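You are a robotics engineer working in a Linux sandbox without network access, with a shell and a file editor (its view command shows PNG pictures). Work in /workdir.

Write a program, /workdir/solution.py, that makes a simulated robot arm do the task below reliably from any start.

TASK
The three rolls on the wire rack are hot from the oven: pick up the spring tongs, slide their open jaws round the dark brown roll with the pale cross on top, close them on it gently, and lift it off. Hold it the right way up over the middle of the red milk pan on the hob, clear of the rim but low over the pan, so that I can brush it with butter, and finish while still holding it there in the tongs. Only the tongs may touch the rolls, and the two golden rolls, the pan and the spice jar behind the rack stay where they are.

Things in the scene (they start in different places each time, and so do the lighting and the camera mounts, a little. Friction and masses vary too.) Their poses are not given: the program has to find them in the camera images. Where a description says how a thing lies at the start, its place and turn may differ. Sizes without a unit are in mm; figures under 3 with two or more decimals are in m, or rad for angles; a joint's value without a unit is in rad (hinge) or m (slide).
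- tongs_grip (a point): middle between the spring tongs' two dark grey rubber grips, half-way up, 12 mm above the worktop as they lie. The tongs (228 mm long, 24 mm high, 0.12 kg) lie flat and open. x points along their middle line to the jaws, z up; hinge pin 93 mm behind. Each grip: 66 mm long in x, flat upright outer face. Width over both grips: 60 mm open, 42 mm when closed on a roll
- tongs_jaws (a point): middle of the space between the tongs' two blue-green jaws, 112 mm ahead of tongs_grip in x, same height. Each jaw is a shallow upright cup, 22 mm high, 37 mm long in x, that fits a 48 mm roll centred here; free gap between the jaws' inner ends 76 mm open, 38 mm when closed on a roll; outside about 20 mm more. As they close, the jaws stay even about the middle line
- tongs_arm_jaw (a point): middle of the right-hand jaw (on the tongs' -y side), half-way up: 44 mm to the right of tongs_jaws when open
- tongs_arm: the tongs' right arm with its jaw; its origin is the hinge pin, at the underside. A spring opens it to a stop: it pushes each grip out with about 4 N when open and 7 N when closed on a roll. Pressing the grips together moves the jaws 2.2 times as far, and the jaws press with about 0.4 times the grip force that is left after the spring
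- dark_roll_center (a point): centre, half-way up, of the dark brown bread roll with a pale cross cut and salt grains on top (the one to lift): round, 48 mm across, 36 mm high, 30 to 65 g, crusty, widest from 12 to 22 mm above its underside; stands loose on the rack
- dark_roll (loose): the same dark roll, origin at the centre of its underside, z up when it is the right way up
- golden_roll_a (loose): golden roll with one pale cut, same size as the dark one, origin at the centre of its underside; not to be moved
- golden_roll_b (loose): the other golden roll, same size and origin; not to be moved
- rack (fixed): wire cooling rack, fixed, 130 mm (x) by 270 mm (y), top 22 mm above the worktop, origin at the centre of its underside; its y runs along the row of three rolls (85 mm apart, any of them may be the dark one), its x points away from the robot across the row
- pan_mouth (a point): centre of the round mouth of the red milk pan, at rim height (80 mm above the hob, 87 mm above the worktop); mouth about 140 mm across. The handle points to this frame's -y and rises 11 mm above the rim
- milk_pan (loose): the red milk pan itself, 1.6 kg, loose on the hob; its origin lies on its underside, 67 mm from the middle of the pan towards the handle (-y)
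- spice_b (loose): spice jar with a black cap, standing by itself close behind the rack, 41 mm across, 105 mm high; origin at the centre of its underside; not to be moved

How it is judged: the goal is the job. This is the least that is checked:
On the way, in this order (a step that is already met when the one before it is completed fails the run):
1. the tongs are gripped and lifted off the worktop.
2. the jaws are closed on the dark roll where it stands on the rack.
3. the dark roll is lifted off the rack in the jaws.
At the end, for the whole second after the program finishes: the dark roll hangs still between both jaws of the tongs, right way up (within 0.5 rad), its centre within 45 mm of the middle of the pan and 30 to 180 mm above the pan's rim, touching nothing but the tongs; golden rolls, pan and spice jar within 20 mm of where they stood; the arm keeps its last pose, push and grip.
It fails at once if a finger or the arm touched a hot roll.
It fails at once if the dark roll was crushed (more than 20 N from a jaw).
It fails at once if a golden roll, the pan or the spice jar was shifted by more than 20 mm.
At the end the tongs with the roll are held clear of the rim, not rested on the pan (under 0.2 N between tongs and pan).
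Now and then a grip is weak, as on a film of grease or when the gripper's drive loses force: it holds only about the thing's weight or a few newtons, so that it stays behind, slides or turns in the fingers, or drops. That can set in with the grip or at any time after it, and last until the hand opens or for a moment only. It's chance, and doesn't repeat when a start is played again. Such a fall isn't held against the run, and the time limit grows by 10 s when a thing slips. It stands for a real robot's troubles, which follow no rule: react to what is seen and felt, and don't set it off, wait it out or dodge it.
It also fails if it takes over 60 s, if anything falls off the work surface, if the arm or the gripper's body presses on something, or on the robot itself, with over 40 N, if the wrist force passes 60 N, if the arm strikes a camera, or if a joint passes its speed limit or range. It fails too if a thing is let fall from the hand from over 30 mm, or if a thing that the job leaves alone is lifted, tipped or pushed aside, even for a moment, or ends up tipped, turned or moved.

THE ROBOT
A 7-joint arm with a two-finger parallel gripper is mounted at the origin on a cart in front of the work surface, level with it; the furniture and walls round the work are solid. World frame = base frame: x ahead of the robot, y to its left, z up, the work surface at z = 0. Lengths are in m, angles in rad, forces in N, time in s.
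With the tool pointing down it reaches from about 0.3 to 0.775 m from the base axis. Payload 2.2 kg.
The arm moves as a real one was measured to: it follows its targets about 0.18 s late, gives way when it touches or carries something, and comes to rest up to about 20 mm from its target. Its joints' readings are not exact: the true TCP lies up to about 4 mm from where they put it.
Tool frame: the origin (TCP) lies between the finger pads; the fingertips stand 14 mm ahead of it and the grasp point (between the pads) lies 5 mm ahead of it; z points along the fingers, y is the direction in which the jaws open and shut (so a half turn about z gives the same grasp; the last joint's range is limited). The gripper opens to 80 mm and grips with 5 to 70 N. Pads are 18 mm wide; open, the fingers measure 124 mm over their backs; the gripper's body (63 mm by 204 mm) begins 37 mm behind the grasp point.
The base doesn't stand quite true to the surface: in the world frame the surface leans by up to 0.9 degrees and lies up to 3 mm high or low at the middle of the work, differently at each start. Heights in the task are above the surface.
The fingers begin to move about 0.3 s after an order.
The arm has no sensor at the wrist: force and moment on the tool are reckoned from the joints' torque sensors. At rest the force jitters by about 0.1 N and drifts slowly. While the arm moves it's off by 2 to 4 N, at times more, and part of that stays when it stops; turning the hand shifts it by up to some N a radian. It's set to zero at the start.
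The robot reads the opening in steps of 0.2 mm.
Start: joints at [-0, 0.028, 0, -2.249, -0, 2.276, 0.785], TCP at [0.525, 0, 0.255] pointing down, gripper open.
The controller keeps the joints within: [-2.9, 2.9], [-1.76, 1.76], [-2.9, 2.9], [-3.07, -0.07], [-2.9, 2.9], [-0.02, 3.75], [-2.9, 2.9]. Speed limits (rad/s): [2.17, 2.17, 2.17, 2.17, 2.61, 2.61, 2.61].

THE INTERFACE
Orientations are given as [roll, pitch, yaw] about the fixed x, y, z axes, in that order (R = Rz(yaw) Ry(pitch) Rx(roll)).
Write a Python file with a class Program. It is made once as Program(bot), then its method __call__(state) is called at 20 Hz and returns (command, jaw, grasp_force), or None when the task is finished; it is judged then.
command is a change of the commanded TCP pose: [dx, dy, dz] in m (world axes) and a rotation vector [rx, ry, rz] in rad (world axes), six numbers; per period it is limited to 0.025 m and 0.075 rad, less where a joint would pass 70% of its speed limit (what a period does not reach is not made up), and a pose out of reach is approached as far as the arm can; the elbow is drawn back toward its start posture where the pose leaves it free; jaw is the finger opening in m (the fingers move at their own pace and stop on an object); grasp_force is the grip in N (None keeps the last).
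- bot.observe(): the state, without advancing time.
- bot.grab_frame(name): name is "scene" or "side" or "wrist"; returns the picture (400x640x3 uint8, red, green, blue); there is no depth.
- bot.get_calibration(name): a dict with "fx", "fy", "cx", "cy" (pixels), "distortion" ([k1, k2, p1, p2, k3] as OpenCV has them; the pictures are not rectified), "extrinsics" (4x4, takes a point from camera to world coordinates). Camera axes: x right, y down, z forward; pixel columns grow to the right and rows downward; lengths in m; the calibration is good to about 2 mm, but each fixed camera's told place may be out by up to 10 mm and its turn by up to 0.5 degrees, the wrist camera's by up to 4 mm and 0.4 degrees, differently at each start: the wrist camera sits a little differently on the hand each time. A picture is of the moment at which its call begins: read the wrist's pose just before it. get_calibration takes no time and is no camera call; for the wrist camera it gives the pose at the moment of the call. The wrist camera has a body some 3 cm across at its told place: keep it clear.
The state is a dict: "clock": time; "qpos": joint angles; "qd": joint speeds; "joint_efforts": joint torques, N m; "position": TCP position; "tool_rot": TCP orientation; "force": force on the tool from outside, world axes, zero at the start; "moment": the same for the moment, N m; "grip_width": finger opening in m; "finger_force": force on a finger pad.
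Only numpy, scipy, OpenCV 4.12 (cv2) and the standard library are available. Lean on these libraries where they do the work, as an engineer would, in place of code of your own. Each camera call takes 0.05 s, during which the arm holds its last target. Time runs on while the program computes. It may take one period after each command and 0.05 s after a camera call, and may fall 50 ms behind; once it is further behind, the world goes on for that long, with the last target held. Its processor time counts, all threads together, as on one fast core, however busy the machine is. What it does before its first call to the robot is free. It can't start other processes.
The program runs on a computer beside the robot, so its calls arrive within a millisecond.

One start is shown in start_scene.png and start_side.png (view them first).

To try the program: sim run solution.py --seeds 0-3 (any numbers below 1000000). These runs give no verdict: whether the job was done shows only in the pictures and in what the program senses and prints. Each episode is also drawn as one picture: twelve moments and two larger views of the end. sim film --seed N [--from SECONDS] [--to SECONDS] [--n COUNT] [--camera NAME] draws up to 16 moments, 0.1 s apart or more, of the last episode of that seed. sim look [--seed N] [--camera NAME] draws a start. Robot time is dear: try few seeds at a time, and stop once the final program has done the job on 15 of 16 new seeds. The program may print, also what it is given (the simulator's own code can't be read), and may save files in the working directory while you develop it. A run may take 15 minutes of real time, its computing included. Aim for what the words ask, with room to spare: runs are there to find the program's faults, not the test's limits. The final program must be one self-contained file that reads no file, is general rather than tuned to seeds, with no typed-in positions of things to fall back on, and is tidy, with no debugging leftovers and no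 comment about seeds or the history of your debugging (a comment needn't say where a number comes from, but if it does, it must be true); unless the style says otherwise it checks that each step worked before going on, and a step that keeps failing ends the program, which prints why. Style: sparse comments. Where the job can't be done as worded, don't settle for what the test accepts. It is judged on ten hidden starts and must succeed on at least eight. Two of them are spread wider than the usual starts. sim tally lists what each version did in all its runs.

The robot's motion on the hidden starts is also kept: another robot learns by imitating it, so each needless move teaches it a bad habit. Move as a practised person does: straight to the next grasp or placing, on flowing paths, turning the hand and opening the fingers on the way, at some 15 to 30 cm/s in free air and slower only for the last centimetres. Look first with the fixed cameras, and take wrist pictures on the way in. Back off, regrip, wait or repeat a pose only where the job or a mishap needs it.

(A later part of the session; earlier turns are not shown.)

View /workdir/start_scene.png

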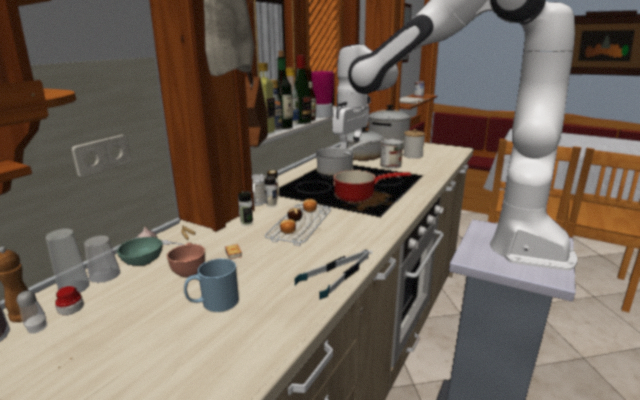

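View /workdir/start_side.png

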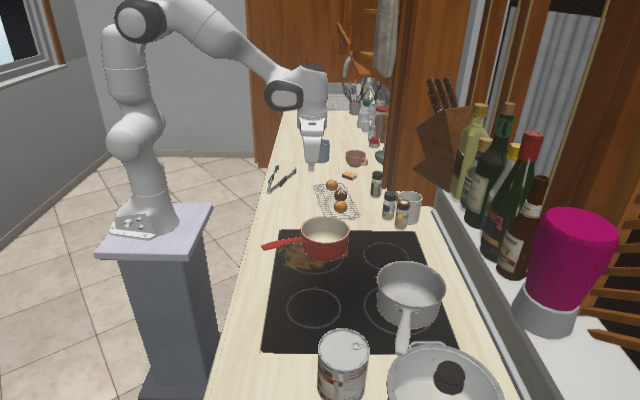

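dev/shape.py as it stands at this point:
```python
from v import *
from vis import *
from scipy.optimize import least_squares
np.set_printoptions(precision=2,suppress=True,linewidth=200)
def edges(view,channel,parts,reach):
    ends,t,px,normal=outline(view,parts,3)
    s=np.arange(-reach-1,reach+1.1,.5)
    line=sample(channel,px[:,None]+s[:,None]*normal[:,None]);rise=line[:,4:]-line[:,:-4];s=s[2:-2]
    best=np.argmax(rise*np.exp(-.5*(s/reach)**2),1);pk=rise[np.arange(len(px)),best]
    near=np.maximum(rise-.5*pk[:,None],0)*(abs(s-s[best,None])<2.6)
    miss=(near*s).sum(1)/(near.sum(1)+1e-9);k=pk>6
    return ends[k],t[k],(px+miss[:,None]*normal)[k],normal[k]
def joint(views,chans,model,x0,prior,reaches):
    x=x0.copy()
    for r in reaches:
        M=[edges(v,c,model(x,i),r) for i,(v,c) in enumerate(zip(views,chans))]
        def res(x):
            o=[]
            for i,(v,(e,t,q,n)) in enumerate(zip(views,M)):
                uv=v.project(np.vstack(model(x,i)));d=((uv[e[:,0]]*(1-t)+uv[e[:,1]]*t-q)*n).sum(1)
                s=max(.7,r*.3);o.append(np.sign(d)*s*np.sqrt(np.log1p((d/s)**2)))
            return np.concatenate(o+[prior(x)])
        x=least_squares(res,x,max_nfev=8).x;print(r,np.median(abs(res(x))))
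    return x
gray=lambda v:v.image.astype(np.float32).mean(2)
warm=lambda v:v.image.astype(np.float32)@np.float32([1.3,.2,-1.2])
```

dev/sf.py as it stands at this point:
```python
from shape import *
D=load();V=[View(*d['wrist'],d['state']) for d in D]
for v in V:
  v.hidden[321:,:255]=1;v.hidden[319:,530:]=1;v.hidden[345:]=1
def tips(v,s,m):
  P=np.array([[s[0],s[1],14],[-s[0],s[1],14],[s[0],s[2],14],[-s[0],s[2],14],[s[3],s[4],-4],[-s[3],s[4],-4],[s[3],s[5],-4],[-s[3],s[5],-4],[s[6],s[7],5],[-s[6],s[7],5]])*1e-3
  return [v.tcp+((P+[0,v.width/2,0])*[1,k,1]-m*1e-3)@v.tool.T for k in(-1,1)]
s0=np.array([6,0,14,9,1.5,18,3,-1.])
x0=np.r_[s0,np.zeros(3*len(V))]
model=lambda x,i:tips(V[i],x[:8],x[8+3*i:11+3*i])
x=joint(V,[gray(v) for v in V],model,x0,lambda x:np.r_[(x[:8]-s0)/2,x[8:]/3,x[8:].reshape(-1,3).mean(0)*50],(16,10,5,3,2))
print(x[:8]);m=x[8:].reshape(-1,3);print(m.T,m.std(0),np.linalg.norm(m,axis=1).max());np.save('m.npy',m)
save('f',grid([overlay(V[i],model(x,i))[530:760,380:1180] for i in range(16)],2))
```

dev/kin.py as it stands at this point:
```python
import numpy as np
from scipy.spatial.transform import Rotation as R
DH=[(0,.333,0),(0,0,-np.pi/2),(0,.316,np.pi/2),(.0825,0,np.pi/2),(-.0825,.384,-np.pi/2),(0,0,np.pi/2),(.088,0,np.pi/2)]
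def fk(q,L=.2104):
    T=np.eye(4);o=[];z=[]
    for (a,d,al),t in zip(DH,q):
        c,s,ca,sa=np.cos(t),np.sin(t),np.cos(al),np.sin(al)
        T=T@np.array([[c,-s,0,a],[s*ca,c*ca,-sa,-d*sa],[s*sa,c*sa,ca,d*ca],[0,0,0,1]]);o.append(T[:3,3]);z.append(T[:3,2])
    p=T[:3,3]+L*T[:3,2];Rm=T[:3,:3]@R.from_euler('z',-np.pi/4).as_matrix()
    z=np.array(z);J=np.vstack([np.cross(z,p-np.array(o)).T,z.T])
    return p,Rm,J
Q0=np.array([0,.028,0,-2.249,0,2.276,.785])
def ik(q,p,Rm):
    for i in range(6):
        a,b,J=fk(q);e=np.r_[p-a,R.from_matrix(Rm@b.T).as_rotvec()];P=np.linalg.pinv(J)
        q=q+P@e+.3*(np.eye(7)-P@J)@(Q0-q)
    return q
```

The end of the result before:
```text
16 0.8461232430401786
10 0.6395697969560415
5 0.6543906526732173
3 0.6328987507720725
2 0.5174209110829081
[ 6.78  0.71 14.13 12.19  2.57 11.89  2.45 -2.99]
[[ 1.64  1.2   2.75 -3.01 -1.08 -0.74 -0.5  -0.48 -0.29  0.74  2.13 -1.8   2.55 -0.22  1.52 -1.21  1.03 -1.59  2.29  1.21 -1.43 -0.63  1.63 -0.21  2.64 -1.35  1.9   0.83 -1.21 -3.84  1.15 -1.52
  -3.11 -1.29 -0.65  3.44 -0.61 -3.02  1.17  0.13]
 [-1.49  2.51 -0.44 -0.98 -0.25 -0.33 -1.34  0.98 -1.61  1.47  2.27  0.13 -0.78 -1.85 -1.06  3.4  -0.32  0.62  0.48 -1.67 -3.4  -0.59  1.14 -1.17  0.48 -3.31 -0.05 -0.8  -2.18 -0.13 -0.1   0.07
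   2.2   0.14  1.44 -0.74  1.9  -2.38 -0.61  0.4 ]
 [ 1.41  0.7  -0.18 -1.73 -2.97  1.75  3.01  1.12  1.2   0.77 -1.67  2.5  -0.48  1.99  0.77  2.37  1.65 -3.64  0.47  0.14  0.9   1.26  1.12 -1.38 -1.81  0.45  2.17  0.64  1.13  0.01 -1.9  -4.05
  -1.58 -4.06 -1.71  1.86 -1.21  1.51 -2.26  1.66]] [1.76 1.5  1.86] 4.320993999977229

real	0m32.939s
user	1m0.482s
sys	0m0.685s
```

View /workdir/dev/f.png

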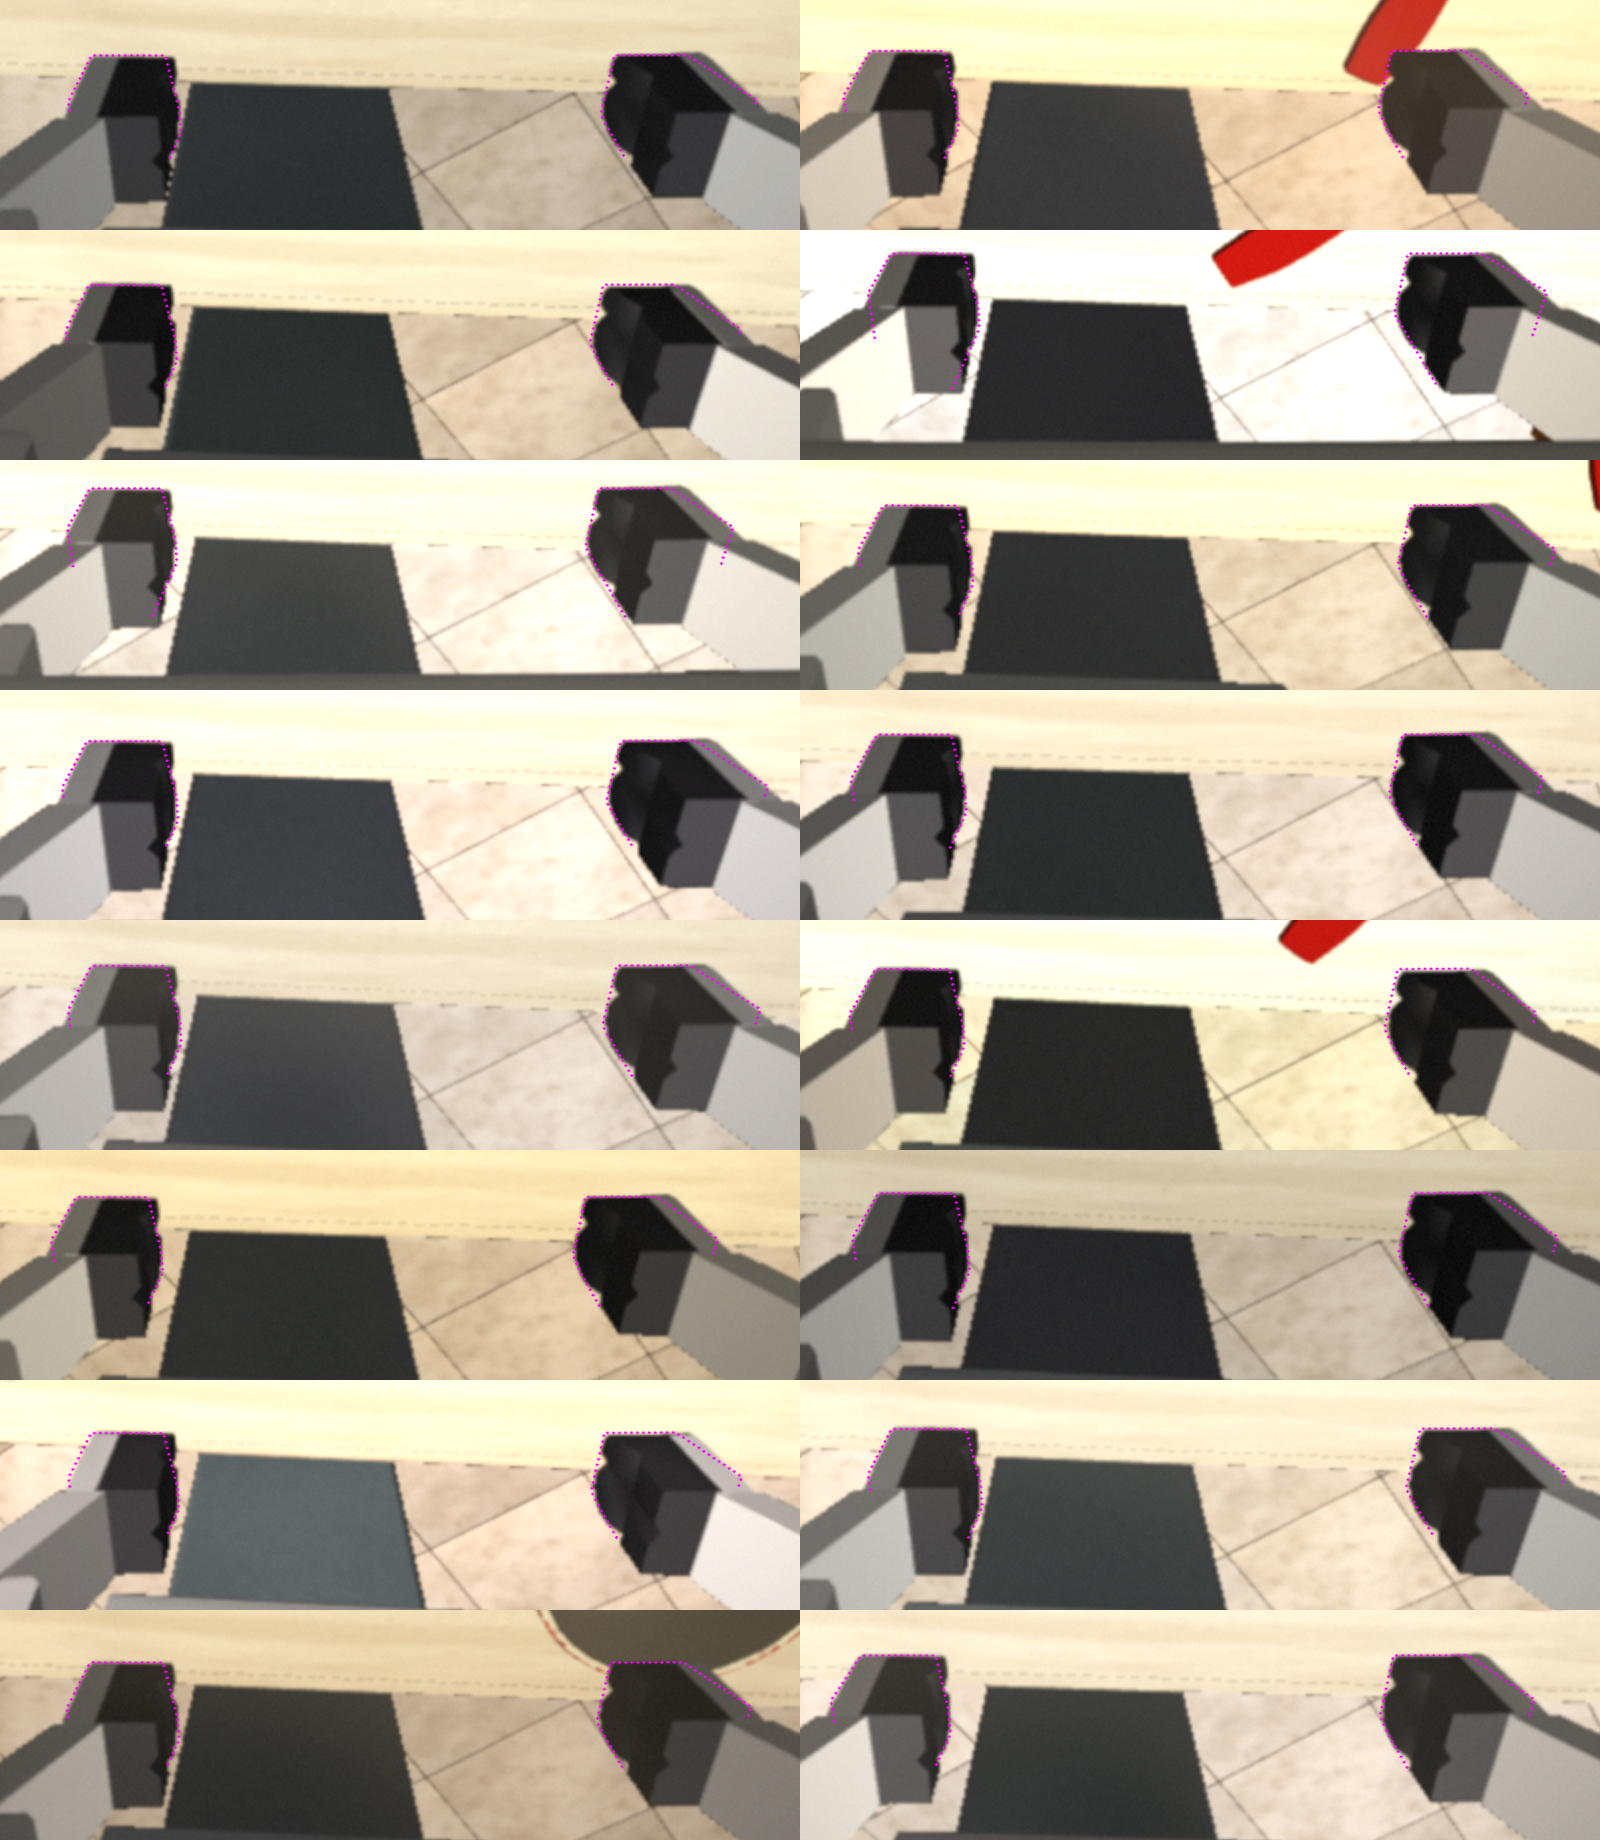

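```bash
cd /workdir/dev; cat > sf.py <<'E'
from shape import *
D=load();V=[View(*d['wrist'],d['state']) for d in D];m0=np.load('m.npy')
for v in V: v.hidden[:]=0
uv=np.array([(236,292.5),(276.5,293),(278.7,322),(272,365),(247,366),(222,324),(497,292),(541,291),(574,321),(541,363),(515,363),(492.5,329),(491.5,312)])
zs=np.array([14,14,5,-4,-4,-4,14,14,-4,-4,-4,5,5])*1e-3
v=V[0];d=np.c_[(uv-v.c)/v.f,np.ones(len(uv))]@(v.tool.T@v.R).T;e=v.tool.T@(v.eye-v.tcp)+m0[0]*1e-3
P=e+d*((zs-e[2])/d[:,2])[:,None];side=np.where(np.arange(13)<6,-1,1);P[:,1]-=side*v.width/2
s0=P[:,:2].ravel()*1e3;n=26
def tips(v,s,m):
  Q=np.c_[s.reshape(-1,2)*1e-3,zs];Q[:,1]+=side*v.width/2
  Q=v.tcp+(Q-m*1e-3)@v.tool.T
  return [Q[:6],Q[6:]]
x0=np.r_[s0,m0.ravel()]
model=lambda x,i:tips(V[i],x[:n],x[n+3*i:n+3+3*i])
x=joint(V,[gray(v) for v in V],model,x0,lambda x:np.r_[(x[:n]-s0)*10,x[n:]/3,x[n:].reshape(-1,3).mean(0)*300],(4,3,2))
print(np.c_[x[:n].reshape(-1,2),zs*1e3].round(1).tolist());m=x[n:].reshape(-1,3);print(m.T,m.std(0),np.linalg.norm(m,axis=1).max());np.save('m2.npy',m)
for i,v in enumerate(V):
  p,q=fit(v,gray(v),lambda p:tips(v,x[:n],p*1e3),np.zeros(3),np.zeros(3),[.003]*3,(16,12,8,4,2,2));print(p*1e3-m[i],'%.2f'%q,end='; ')
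save('f',grid([overlay(V[i],model(x,i))[530:760,380:1180] for i in range(8)],2))
E
time python3 sf.py
cat > st.py <<'E'
from shape import *
L,F=pickle.load(open('data/exp1.pkl','rb'));m=np.load('m2.npy')[12]*1e-3
V=[View(*F[i][1:],mount=m) for i in (0,3,4,5,6,7,8)]
for v in V:
  v.hidden[385:]=1
  cv2.fillPoly(v.hidden,[np.array([(232,285),(284,285),(284,370),(230,400),(120,400),(215,318)]),np.array([(483,285),(545,285),(640,345),(640,400),(540,400),(483,345)])],1)
# strip: x0 y0 x1 y1 t h ; grip ; jaw x0 y0 x1 y1 x2 y2 t h ; hinge r h
s0=np.array([0,2,190,42,3.5,20, 60,23.5,126,28.5,6,24, 187,40,205,46,224,42,4,22, 7,24.])
def tongs(s,p):
  s=s*1e-3
  arm=[plate(s[0:2],s[2:4],s[4],s[5]),plate(s[6:8],s[8:10],s[10],s[11]),plate(s[12:14],s[14:16],s[18],s[19]),plate(s[14:16],s[16:18],s[18],s[19])]
  parts=[a*[1,k,1] for k in(-1,1) for a in arm]+[np.vstack([ring(s[20],z*s[21]/2,12) for z in(-1,1)])]
  Rm=rot([0,0,p[3]*1e-2])@rot([p[4]*1e-2,p[5]*1e-2,0])
  return [(a-[.093,0,0])@Rm.T+p[:3]*1e-3 for a in parts]
n=len(s0);p0=np.array([419.6-7*.93-17*.36,224.1-7*.36+17*.93,5,-120,0,0])
P=np.tile(p0,(len(V),1));P[0,:3]=[419.6,224.1,12]
for i,v in enumerate(V):
  k=np.array([1e3,1e3,1e3,100,100,100]);p,q=fit(v,warm(v),lambda p:tongs(s0,p*k),P[i]/k,P[i]/k,[.01,.01,.01,.05,.005,.005],(14,10,8,5,3,3));P[i]=p*k;print(P[i],q)
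x0=np.r_[s0,P.ravel()]
model=lambda x,i:tongs(x[:n],x[n+6*i:n+6+6*i])
def prior(x):
  Q=x[n:].reshape(-1,6)
  return np.r_[(x[:n]-s0)/2,x[0]*100,(x[14]-205)*30,(Q[:,4:]*2).ravel(),((Q[1:]-Q[1:].mean(0))*[1,1,1,3,10,10]).ravel()]
x=joint(V,[warm(v) for v in V],model,x0,prior,(5,4,3,2,2));print(x[:n]);print(x[n:].reshape(-1,6))
save('z',grid([overlay(V[i],model(x,i))[:,400:] for i in (1,2,3,5,6,4)],2))
E
time python3 st.py
```

View /workdir/dev/z.png

```text
4 0.40049346515520473
3 0.38425880242991967
2 0.36624976809180265
[[6.9, -13.9, 14.0], [6.6, 1.2, 14.0], [1.4, 3.2, 5.0], [-7.9, 1.6, -4.0], [-8.1, -6.2, -4.0], [9.3, -12.8, -4.0], [6.4, 1.0, 14.0], [7.2, 17.0, 14.0], [10.6, 13.7, -4.0], [-7.8, 7.8, -4.0], [-7.3, 0.1, -4.0], [-1.3, -3.9, 5.0], [5.8, -5.2, 5.0]]
[[ 1.57  1.04  2.72 -2.84 -1.07 -0.71 -0.52 -0.55 -0.26  0.62  2.04 -1.74  2.72 -0.21  1.43 -1.31  1.02 -1.67  2.18  1.27 -1.28 -0.63  1.54 -0.21  2.73 -1.17  1.82  0.81 -1.07 -3.76  1.15 -1.37
  -3.18 -1.49 -0.72  3.28 -0.6  -2.83  1.22  0.11]
 [-1.3   2.68 -0.27 -0.75 -0.01 -0.11 -1.15  1.21 -1.39  1.66  2.43  0.34 -0.68 -1.65 -0.87  3.58 -0.15  0.84  0.66 -1.46 -3.27 -0.4   1.32 -1.    0.64 -3.1   0.15 -0.63 -2.01  0.16  0.1   0.3
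   2.42  0.25  1.65 -0.55  2.1  -2.13 -0.43  0.65]
 [ 1.37  0.91 -0.27 -1.99 -3.03  1.68  2.97  1.15  1.15  0.86 -1.59  2.41 -0.91  1.89  0.83  2.48  1.56 -3.52  0.57 -0.05  0.55  1.21  1.17 -1.45 -1.91  0.15  2.25  0.56  0.9  -0.22 -1.94 -4.27
  -1.29 -3.73 -1.55  1.94 -1.21  1.2  -2.31  1.63]] [1.73 1.5  1.84] 4.546489066267595
[-0.07 -0.05  0.17] 0.77; [-0.02 -0.04  0.08] 0.78; [-0.06  0.01  0.14] 0.76; [-0.    0.    0.25] 0.78; [-0.05 -0.04  0.23] 0.76; [-0.02 -0.04  0.09] 0.78; [-0.05 -0.03  0.13] 0.79; [-0.03 -0.06  0.11] 0.82; [-0.   -0.03  0.03] 0.78; [-0.06  0.    0.09] 0.71; [-0.09 -0.    0.18] 0.77; [ 0.02 -0.05  0.01] 0.77; [-0.11  0.01  0.43] 0.78; [-0.02  0.    0.03] 0.76; [-0.02 -0.03  0.08] 0.74; [ 0.1  -0.08 -0.11] 0.77; [-0.04 -0.04  0.1 ] 0.77; [-0.14 -0.04  0.28] 0.79; [-0.06  0.02  0.11] 0.75; [-0.04 -0.01  0.15] 0.76; [-0.03 -0.05  0.25] 0.75; [-0.03 -0.05  0.09] 0.77; [-0.05 -0.04  0.12] 0.76; [-0.06 -0.03  0.3 ] 0.77; [-0.06 -0.03  0.37] 0.77; [ 0.06 -0.    0.29] 0.74; [-0.03 -0.01  0.07] 0.78; [-0.06 -0.05  0.18] 0.77; [-0.02 -0.05  0.13] 0.78; [ 0.05 -0.03  0.15] 0.76; [-0.09  0.01  0.2 ] 0.78; [-0.1  -0.04  0.25] 0.76; [ 0.07 -0.13  0.41] 0.77; [-0.08 -0.02  0.27] 0.78; [-0.03  0.01  0.6 ] 0.77; [-0.04  0.02 -0.04] 0.68; [-0.03 -0.05  0.26] 0.78; [ 0.05 -0.05 -0.01] 0.76; [-0.07 -0.01  0.36] 0.77; [-0.03 -0.03  0.09] 0.80; [ 417.32  235.18   12.66 -120.71   -0.02    0.01] 0.6961325966850829
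[ 403.28  247.99    9.78 -119.65    0.01   -0.  ] 0.7377049180327869
[ 405.91  248.08    9.85 -120.5    -0.06   -0.04] 0.4634146341463415
[ 401.14  243.51    7.49 -121.92   -0.02   -0.  ] 0.5263157894736842
[ 403.97  249.2     7.85 -118.88   -0.03   -0.01] 0.5555555555555556
[ 401.39  250.74    8.54 -118.85    0.05    0.15] 0.6246153846153846
[ 402.92  246.94    8.43 -119.2    -0.04    0.14] 0.33663366336633666
5 0.29970613262911294
4 0.19628419999573796
3 0.1871041095372211
2 0.1737998435178186
2 0.17585042676747936
[ -0.     4.56 191.01  44.75   3.29  18.67  59.88  23.66 125.04  29.45   6.66  20.14 186.18  37.95 204.99  47.82 225.2   41.35   3.4   20.75   8.46  23.77]
[[ 407.    245.42   -8.04 -120.57   -0.41   -0.72]
 [ 403.29  245.07    1.78 -119.57   -0.43   -0.57]
 [ 401.07  248.01    2.82 -119.92   -0.44   -0.67]
 [ 400.22  243.23    4.49 -119.35   -0.39   -0.57]
 [ 403.15  249.67    3.03 -119.18   -0.42   -0.59]
 [ 402.18  247.08    3.83 -119.33   -0.46   -0.58]
 [ 401.73  248.03    4.82 -119.03   -0.43   -0.6 ]]

real	0m23.818s
user	0m41.227s
sys	0m1.552s

real	0m14.710s
user	0m26.679s
sys	0m0.279s
```

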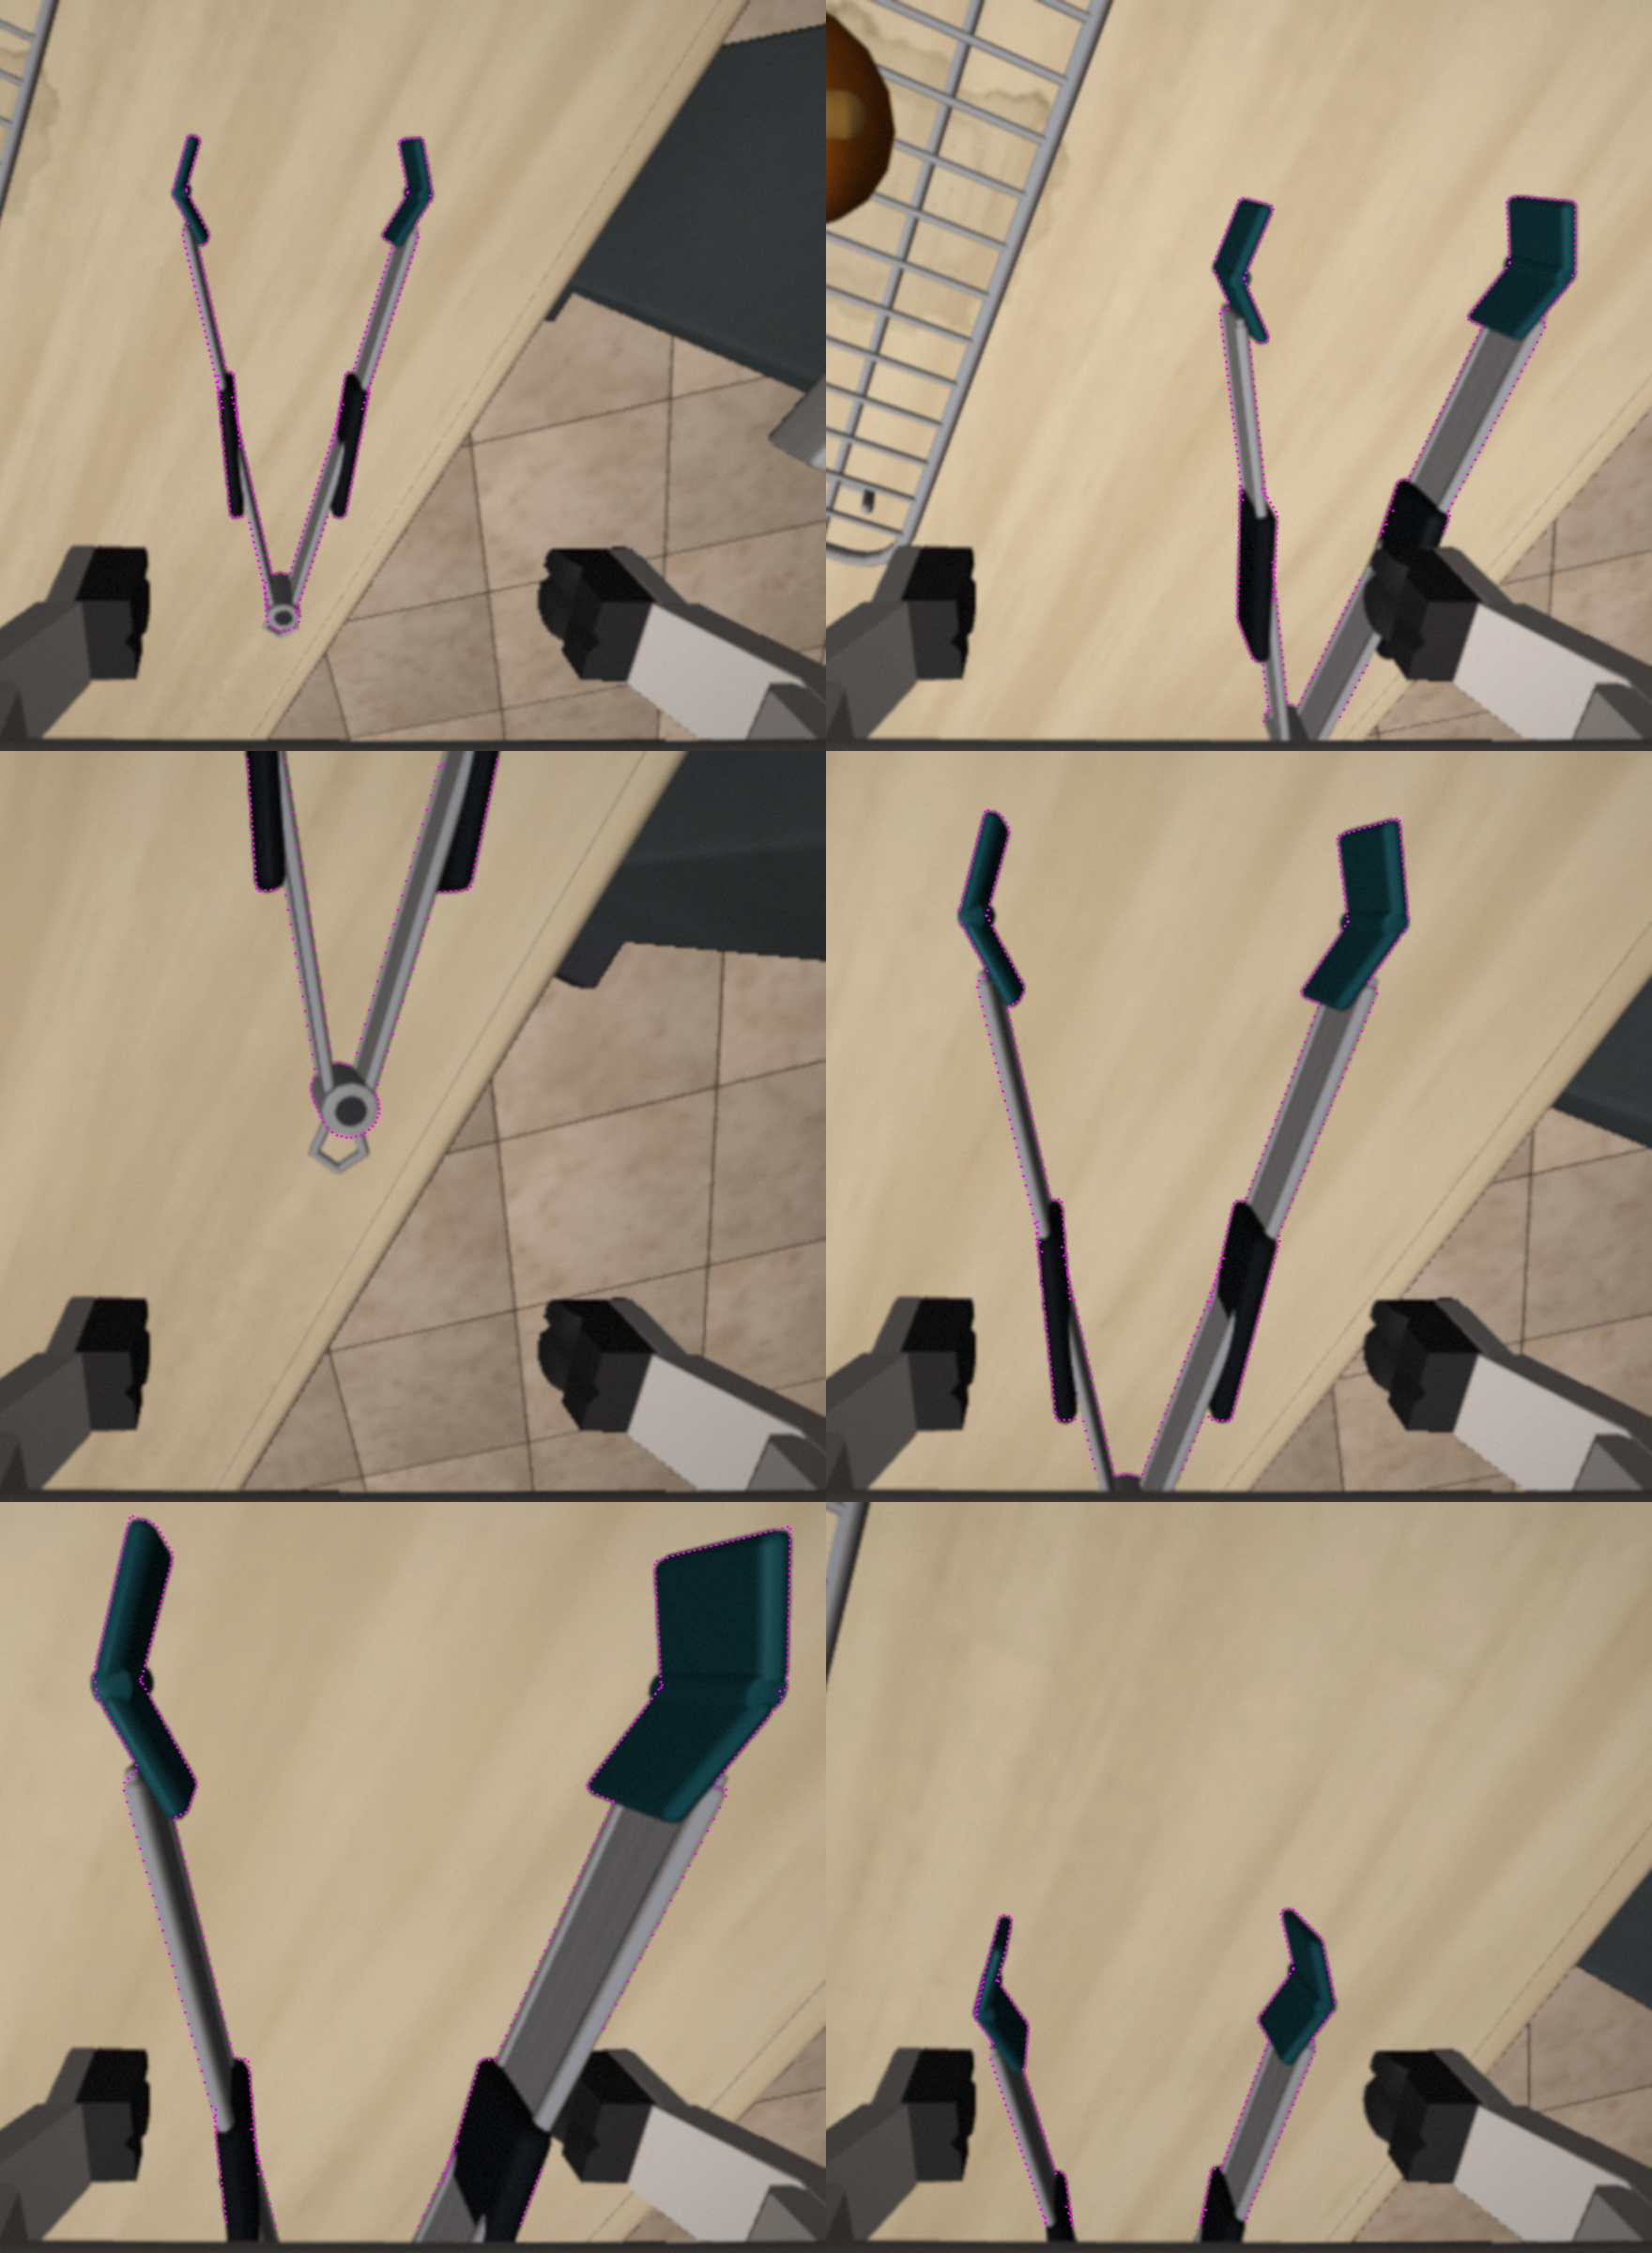

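```bash
cd /workdir/dev; sed -n '1,/^n=len/p' st.py > st2.py; cat >> st2.py <<'E'
s0=np.array([0,4.56,191.01,44.75,3.29,18.67,59.88,23.66,125.04,29.45,6.66,20.14,186.18,37.95,204.99,47.82,225.2,41.35,3.4,20.75,8.46,23.77])
P=np.array([[407.,245.42,-8.04,-120.57,-0.41,-0.72],[403.29,245.07,1.78,-119.57,-0.43,-0.57],[401.07,248.01,2.82,-119.92,-0.44,-0.67],[400.22,243.23,4.49,-119.35,-0.39,-0.57],[403.15,249.67,3.03,-119.18,-0.42,-0.59],[402.18,247.08,3.83,-119.33,-0.46,-0.58],[401.73,248.03,4.82,-119.03,-0.43,-0.6]])
M=[edges(v,warm(v),tongs(s0,p),2) for v,p in zip(V,P)]
import copy
def run(use):
  def res(x):
    o=[];c=x[n+6:]*use
    for i,(v,(e,t,q,nn)) in enumerate(zip(V,M)):
      w=copy.copy(v);r=v.tool@rot(c[:3]*1e-3)@v.tool.T;piv=v.tcp+v.tool@[0,0,.01]
      w.R=r@v.R;w.eye=piv+r@(v.eye-piv)+v.tool@c[4:7]*1e-3;w.f=v.f*(1+c[3]*1e-2);w.k1=v.k1+c[7]*1e-2
      uv=w.project(np.vstack(tongs(x[:n],x[n:n+6])));d=((uv[e[:,0]]*(1-t)+uv[e[:,1]]*t-q)*nn).sum(1)
      o.append(np.sign(d)*np.sqrt(np.log1p(d**2)))
    res.o=o
    return np.concatenate(o+[(x[:n]-s0)/3,x[:1]*100,x[n+6:]/10])
  x=least_squares(res,np.r_[s0,P[5],np.zeros(8)]).x;res(x);print(x[:n],x[n:n+6],x[n+6:],[round(np.median(abs(a)),2) for a in res.o],sep='\n');print()
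run(np.array([1,1,1,0,0,0,0,0]));run(np.array([1,1,1,1,0,0,0,0]));run(np.ones(8))
for i in (0,3,4,5,6,7,8):print(F[i][3]['qpos'],F[i][3]['position']*1e3)
E
python3 st2.py
```

```text
[  0.     4.47 187.51  43.74   3.22  18.18  58.29  23.13 122.75  28.83   6.55  19.34 182.61  37.04 200.93  46.6  220.71  40.27   3.44  19.9    8.35  22.33]
[ 403.55  244.14    7.12 -117.33    0.02    0.39]
[  3.18 -16.51 -18.84   0.     0.     0.     0.     0.  ]
[np.float64(1.29), np.float64(0.37), np.float64(0.4), np.float64(0.25), np.float64(0.54), np.float64(0.28), np.float64(0.32)]

[  0.     4.47 187.41  43.75   3.23  18.16  58.25  23.12 122.69  28.83   6.56  19.33 182.53  37.05 200.8   46.62 220.62  40.29   3.45  19.85   8.34  22.39]
[ 403.65  243.97    7.46 -117.37    0.08    0.52]
[  3.57 -16.26 -18.68  -0.23   0.     0.     0.     0.  ]
[np.float64(1.24), np.float64(0.39), np.float64(0.4), np.float64(0.25), np.float64(0.56), np.float64(0.27), np.float64(0.32)]

[  0.     4.58 187.72  43.6    3.15  18.38  58.31  23.12 122.87  28.77   6.49  19.44 182.8   36.98 201.3   46.46 220.97  40.17   3.4   20.16   8.4   21.94]
[ 412.12  240.23   -0.64 -117.27   -0.22    0.15]
[  2.84 -19.51 -19.09   0.77   7.4   -6.53   6.93  -0.35]
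[np.float64(0.54), np.float64(0.28), np.float64(0.31), np.float64(0.21), np.float64(0.41), np.float64(0.26), np.float64(0.32)]

[-0.    0.03  0.   -2.25  0.    2.28  0.79] [524.2    0.   252.67]
[ 0.31  0.08  0.14 -2.48 -0.    2.55  2.42] [424.94 204.73 157.84]
[ 0.34  0.39  0.07 -2.24 -0.03  2.62  2.42] [497.12 215.56  94.07]
[ 0.67  0.34  0.09 -2.33 -0.04  2.66  2.77] [369.29 357.89  90.98]
[ 0.32  0.33 -0.02 -2.47 -0.01  2.78  2.31] [452.75 138.48  66.74]
[ 0.47  0.33  0.01 -2.47 -0.01  2.78  2.45] [420.07 217.26  66.38]
[ 0.47  0.46  0.   -2.43 -0.01  2.89  2.45] [422.86 216.88  20.13]
```

```bash
cd /workdir/dev; sed -n '1,/^import copy/p' st2.py > st3.py; cat >> st3.py <<'E'
from kin import fk
def run(sq,sr,st_,sf):
  def res(x):
    o=[];c=x[n+6:]
    for i,(v,k,(e,t,q,nn)) in enumerate(zip(V,(0,3,4,5,6,7,8),M)):
      w=copy.copy(v);qq=F[k][3]['qpos'];p0,R0,_=fk(qq,.2056);p1,R1,_=fk(qq+c[7:14]*1e-3*sq,.2056)
      r=rot(c[:3]*1e-3*sr);piv=np.array([0,0,.01]);eye=v.tool.T@(v.eye-v.tcp)
      w.R=R1@r@v.tool.T@v.R;w.eye=p1+R1@(piv+r@(eye-piv)+c[4:7]*1e-3*st_);w.f=v.f*(1+c[3]*1e-2*sf)
      uv=w.project(np.vstack(tongs(x[:n],x[n:n+6])));d=((uv[e[:,0]]*(1-t)+uv[e[:,1]]*t-q)*nn).sum(1)
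      o.append(np.sign(d)*np.sqrt(np.log1p(d**2)))
    res.o=o
    return np.concatenate(o+[(x[:n]-s0)/3,x[:1]*100,x[n+6:]*2])
  x=least_squares(res,np.r_[s0,P[5],np.zeros(14)]).x;res(x);c=x[n+6:];print(x[:n],x[n:n+6],(c[:3]*sr,c[3]*sf,c[4:7]*st_,c[7:]*sq),np.array([np.median(abs(a)) for a in res.o]),sep='\n');print()
for k in (0,5):print(fk(F[k][3]['qpos'],.2056)[0]*1e3-F[k][3]['position']*1e3)
run(4,4,.5,.3);run(10,4,.5,.3);run(30,10,2,1)
E
python3 st3.py
```

```text
[-0. -0.  0.]
[ 0. -0. -0.]
[  0.     4.64 187.36  43.64   3.23  18.12  58.79  23.32 122.53  28.78   6.48  19.7  182.5   37.01 200.88  46.55 220.56  40.23   3.39  19.99   8.48  21.77]
[ 403.27  239.29    4.16 -117.7    -0.56   -0.67]
(array([  9.27,  -4.83, -15.64]), np.float64(-0.10589551878085467), array([ 0.46, -0.37,  0.  ]), array([ -0.  ,   4.94,  -5.73,   0.03,  12.17,  -5.91, -15.64]))
[0.36 0.2  0.23 0.2  0.24 0.26 0.27]

[  0.     4.62 188.    43.63   3.23  18.17  58.85  23.26 123.15  28.8    6.53  19.66 183.15  37.01 201.58  46.56 221.24  40.25   3.38  20.07   8.43  22.34]
[ 402.5   243.93    5.41 -116.84   -0.34   -0.59]
(array([ 8.48, -0.72, -5.77]), np.float64(0.0632813864206948), array([ 0.02, -0.31, -0.02]), array([ -0.01,   2.92,   0.48,   1.97,  20.7 ,  -6.1 , -36.04]))
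[0.26 0.16 0.21 0.23 0.2  0.22 0.22]

[  0.     4.6  188.42  43.63   3.23  18.22  58.91  23.22 123.53  28.82   6.56  19.61 183.56  37.02 202.01  46.57 221.67  40.27   3.37  20.15   8.39  22.8 ]
[ 401.63  248.48    7.25 -115.99   -0.12   -0.46]
(array([ 7.69,  2.5 , -4.98]), np.float64(0.17951460700377905), array([-0.31, -0.61, -0.39]), array([ -0.05,  -0.31,   7.33,   2.24,  27.29,  -5.75, -44.87]))
[0.24 0.13 0.17 0.29 0.2  0.2  0.19]
```

```bash
cd /workdir/dev; cat > sr.py <<'E'
from shape import *
L,F=pickle.load(open('data/exp1.pkl','rb'));m=np.load('m2.npy')[12]*1e-3
V=[View(*F[i][1:],mount=m) for i in (4,4,3,3,2)]
print(back(F[4][2],[[170,55],[112,220]],.036))
P=back(F[4][2],[[170,55],[112,220]],.036)*1e3
P=np.array([P[0],P[1],P[0],P[1],P[0]])
s0=np.array([15,21,21,14,6.]);zs=[0,5,12,22,29,34,36]
def roll(s,p):
  return [np.vstack([ring(r*1e-3,(z-18)*1e-3) for r,z in zip([s[0],s[1],23.8,23.8,s[2],s[3],s[4]],zs)])+p*1e-3]
blue=lambda v:v.image[...,2].astype(np.float32)
for i,v in enumerate(V):
  p,q=fit(v,blue(v),lambda p:roll(s0,p*1e3),P[i]/1e3,P[i]/1e3,[.01]*3,(14,10,6,4,3));P[i]=p*1e3;print(P[i],q)
x=joint(V,[blue(v) for v in V],lambda x,i:roll(x[:5],x[5+3*i:8+3*i]),np.r_[s0,P.ravel()],lambda x:(x[:5]-s0)/2,(3,2));print(x)
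save('z',grid([overlay(V[i],roll(x[:5],x[5+3*i:8+3*i]))[:600,:600] for i in range(5)]+[up(F[13][1][130:230,280:380],6)],3))
E
python3 sr.py
```

View /workdir/dev/z.png

```text
[[0.61 0.16 0.04]
 [0.62 0.25 0.04]]
[605.38 163.26  36.37] 0.9402985074626866
[619.28 245.47  35.85] 0.9852941176470589
[605.33 159.8   37.13] 0.9
[619.87 242.46  35.54] 0.9807692307692307
[607.65 159.12  33.55] 0.9772727272727273
3 0.194334100851474
2 0.19531219913660006
[ 15.    21.37  20.79  14.     6.   605.27 163.17  36.93 619.51 245.77  35.82 605.77 159.89  36.94 620.25 242.7   35.41 607.63 159.11  33.7 ]
```

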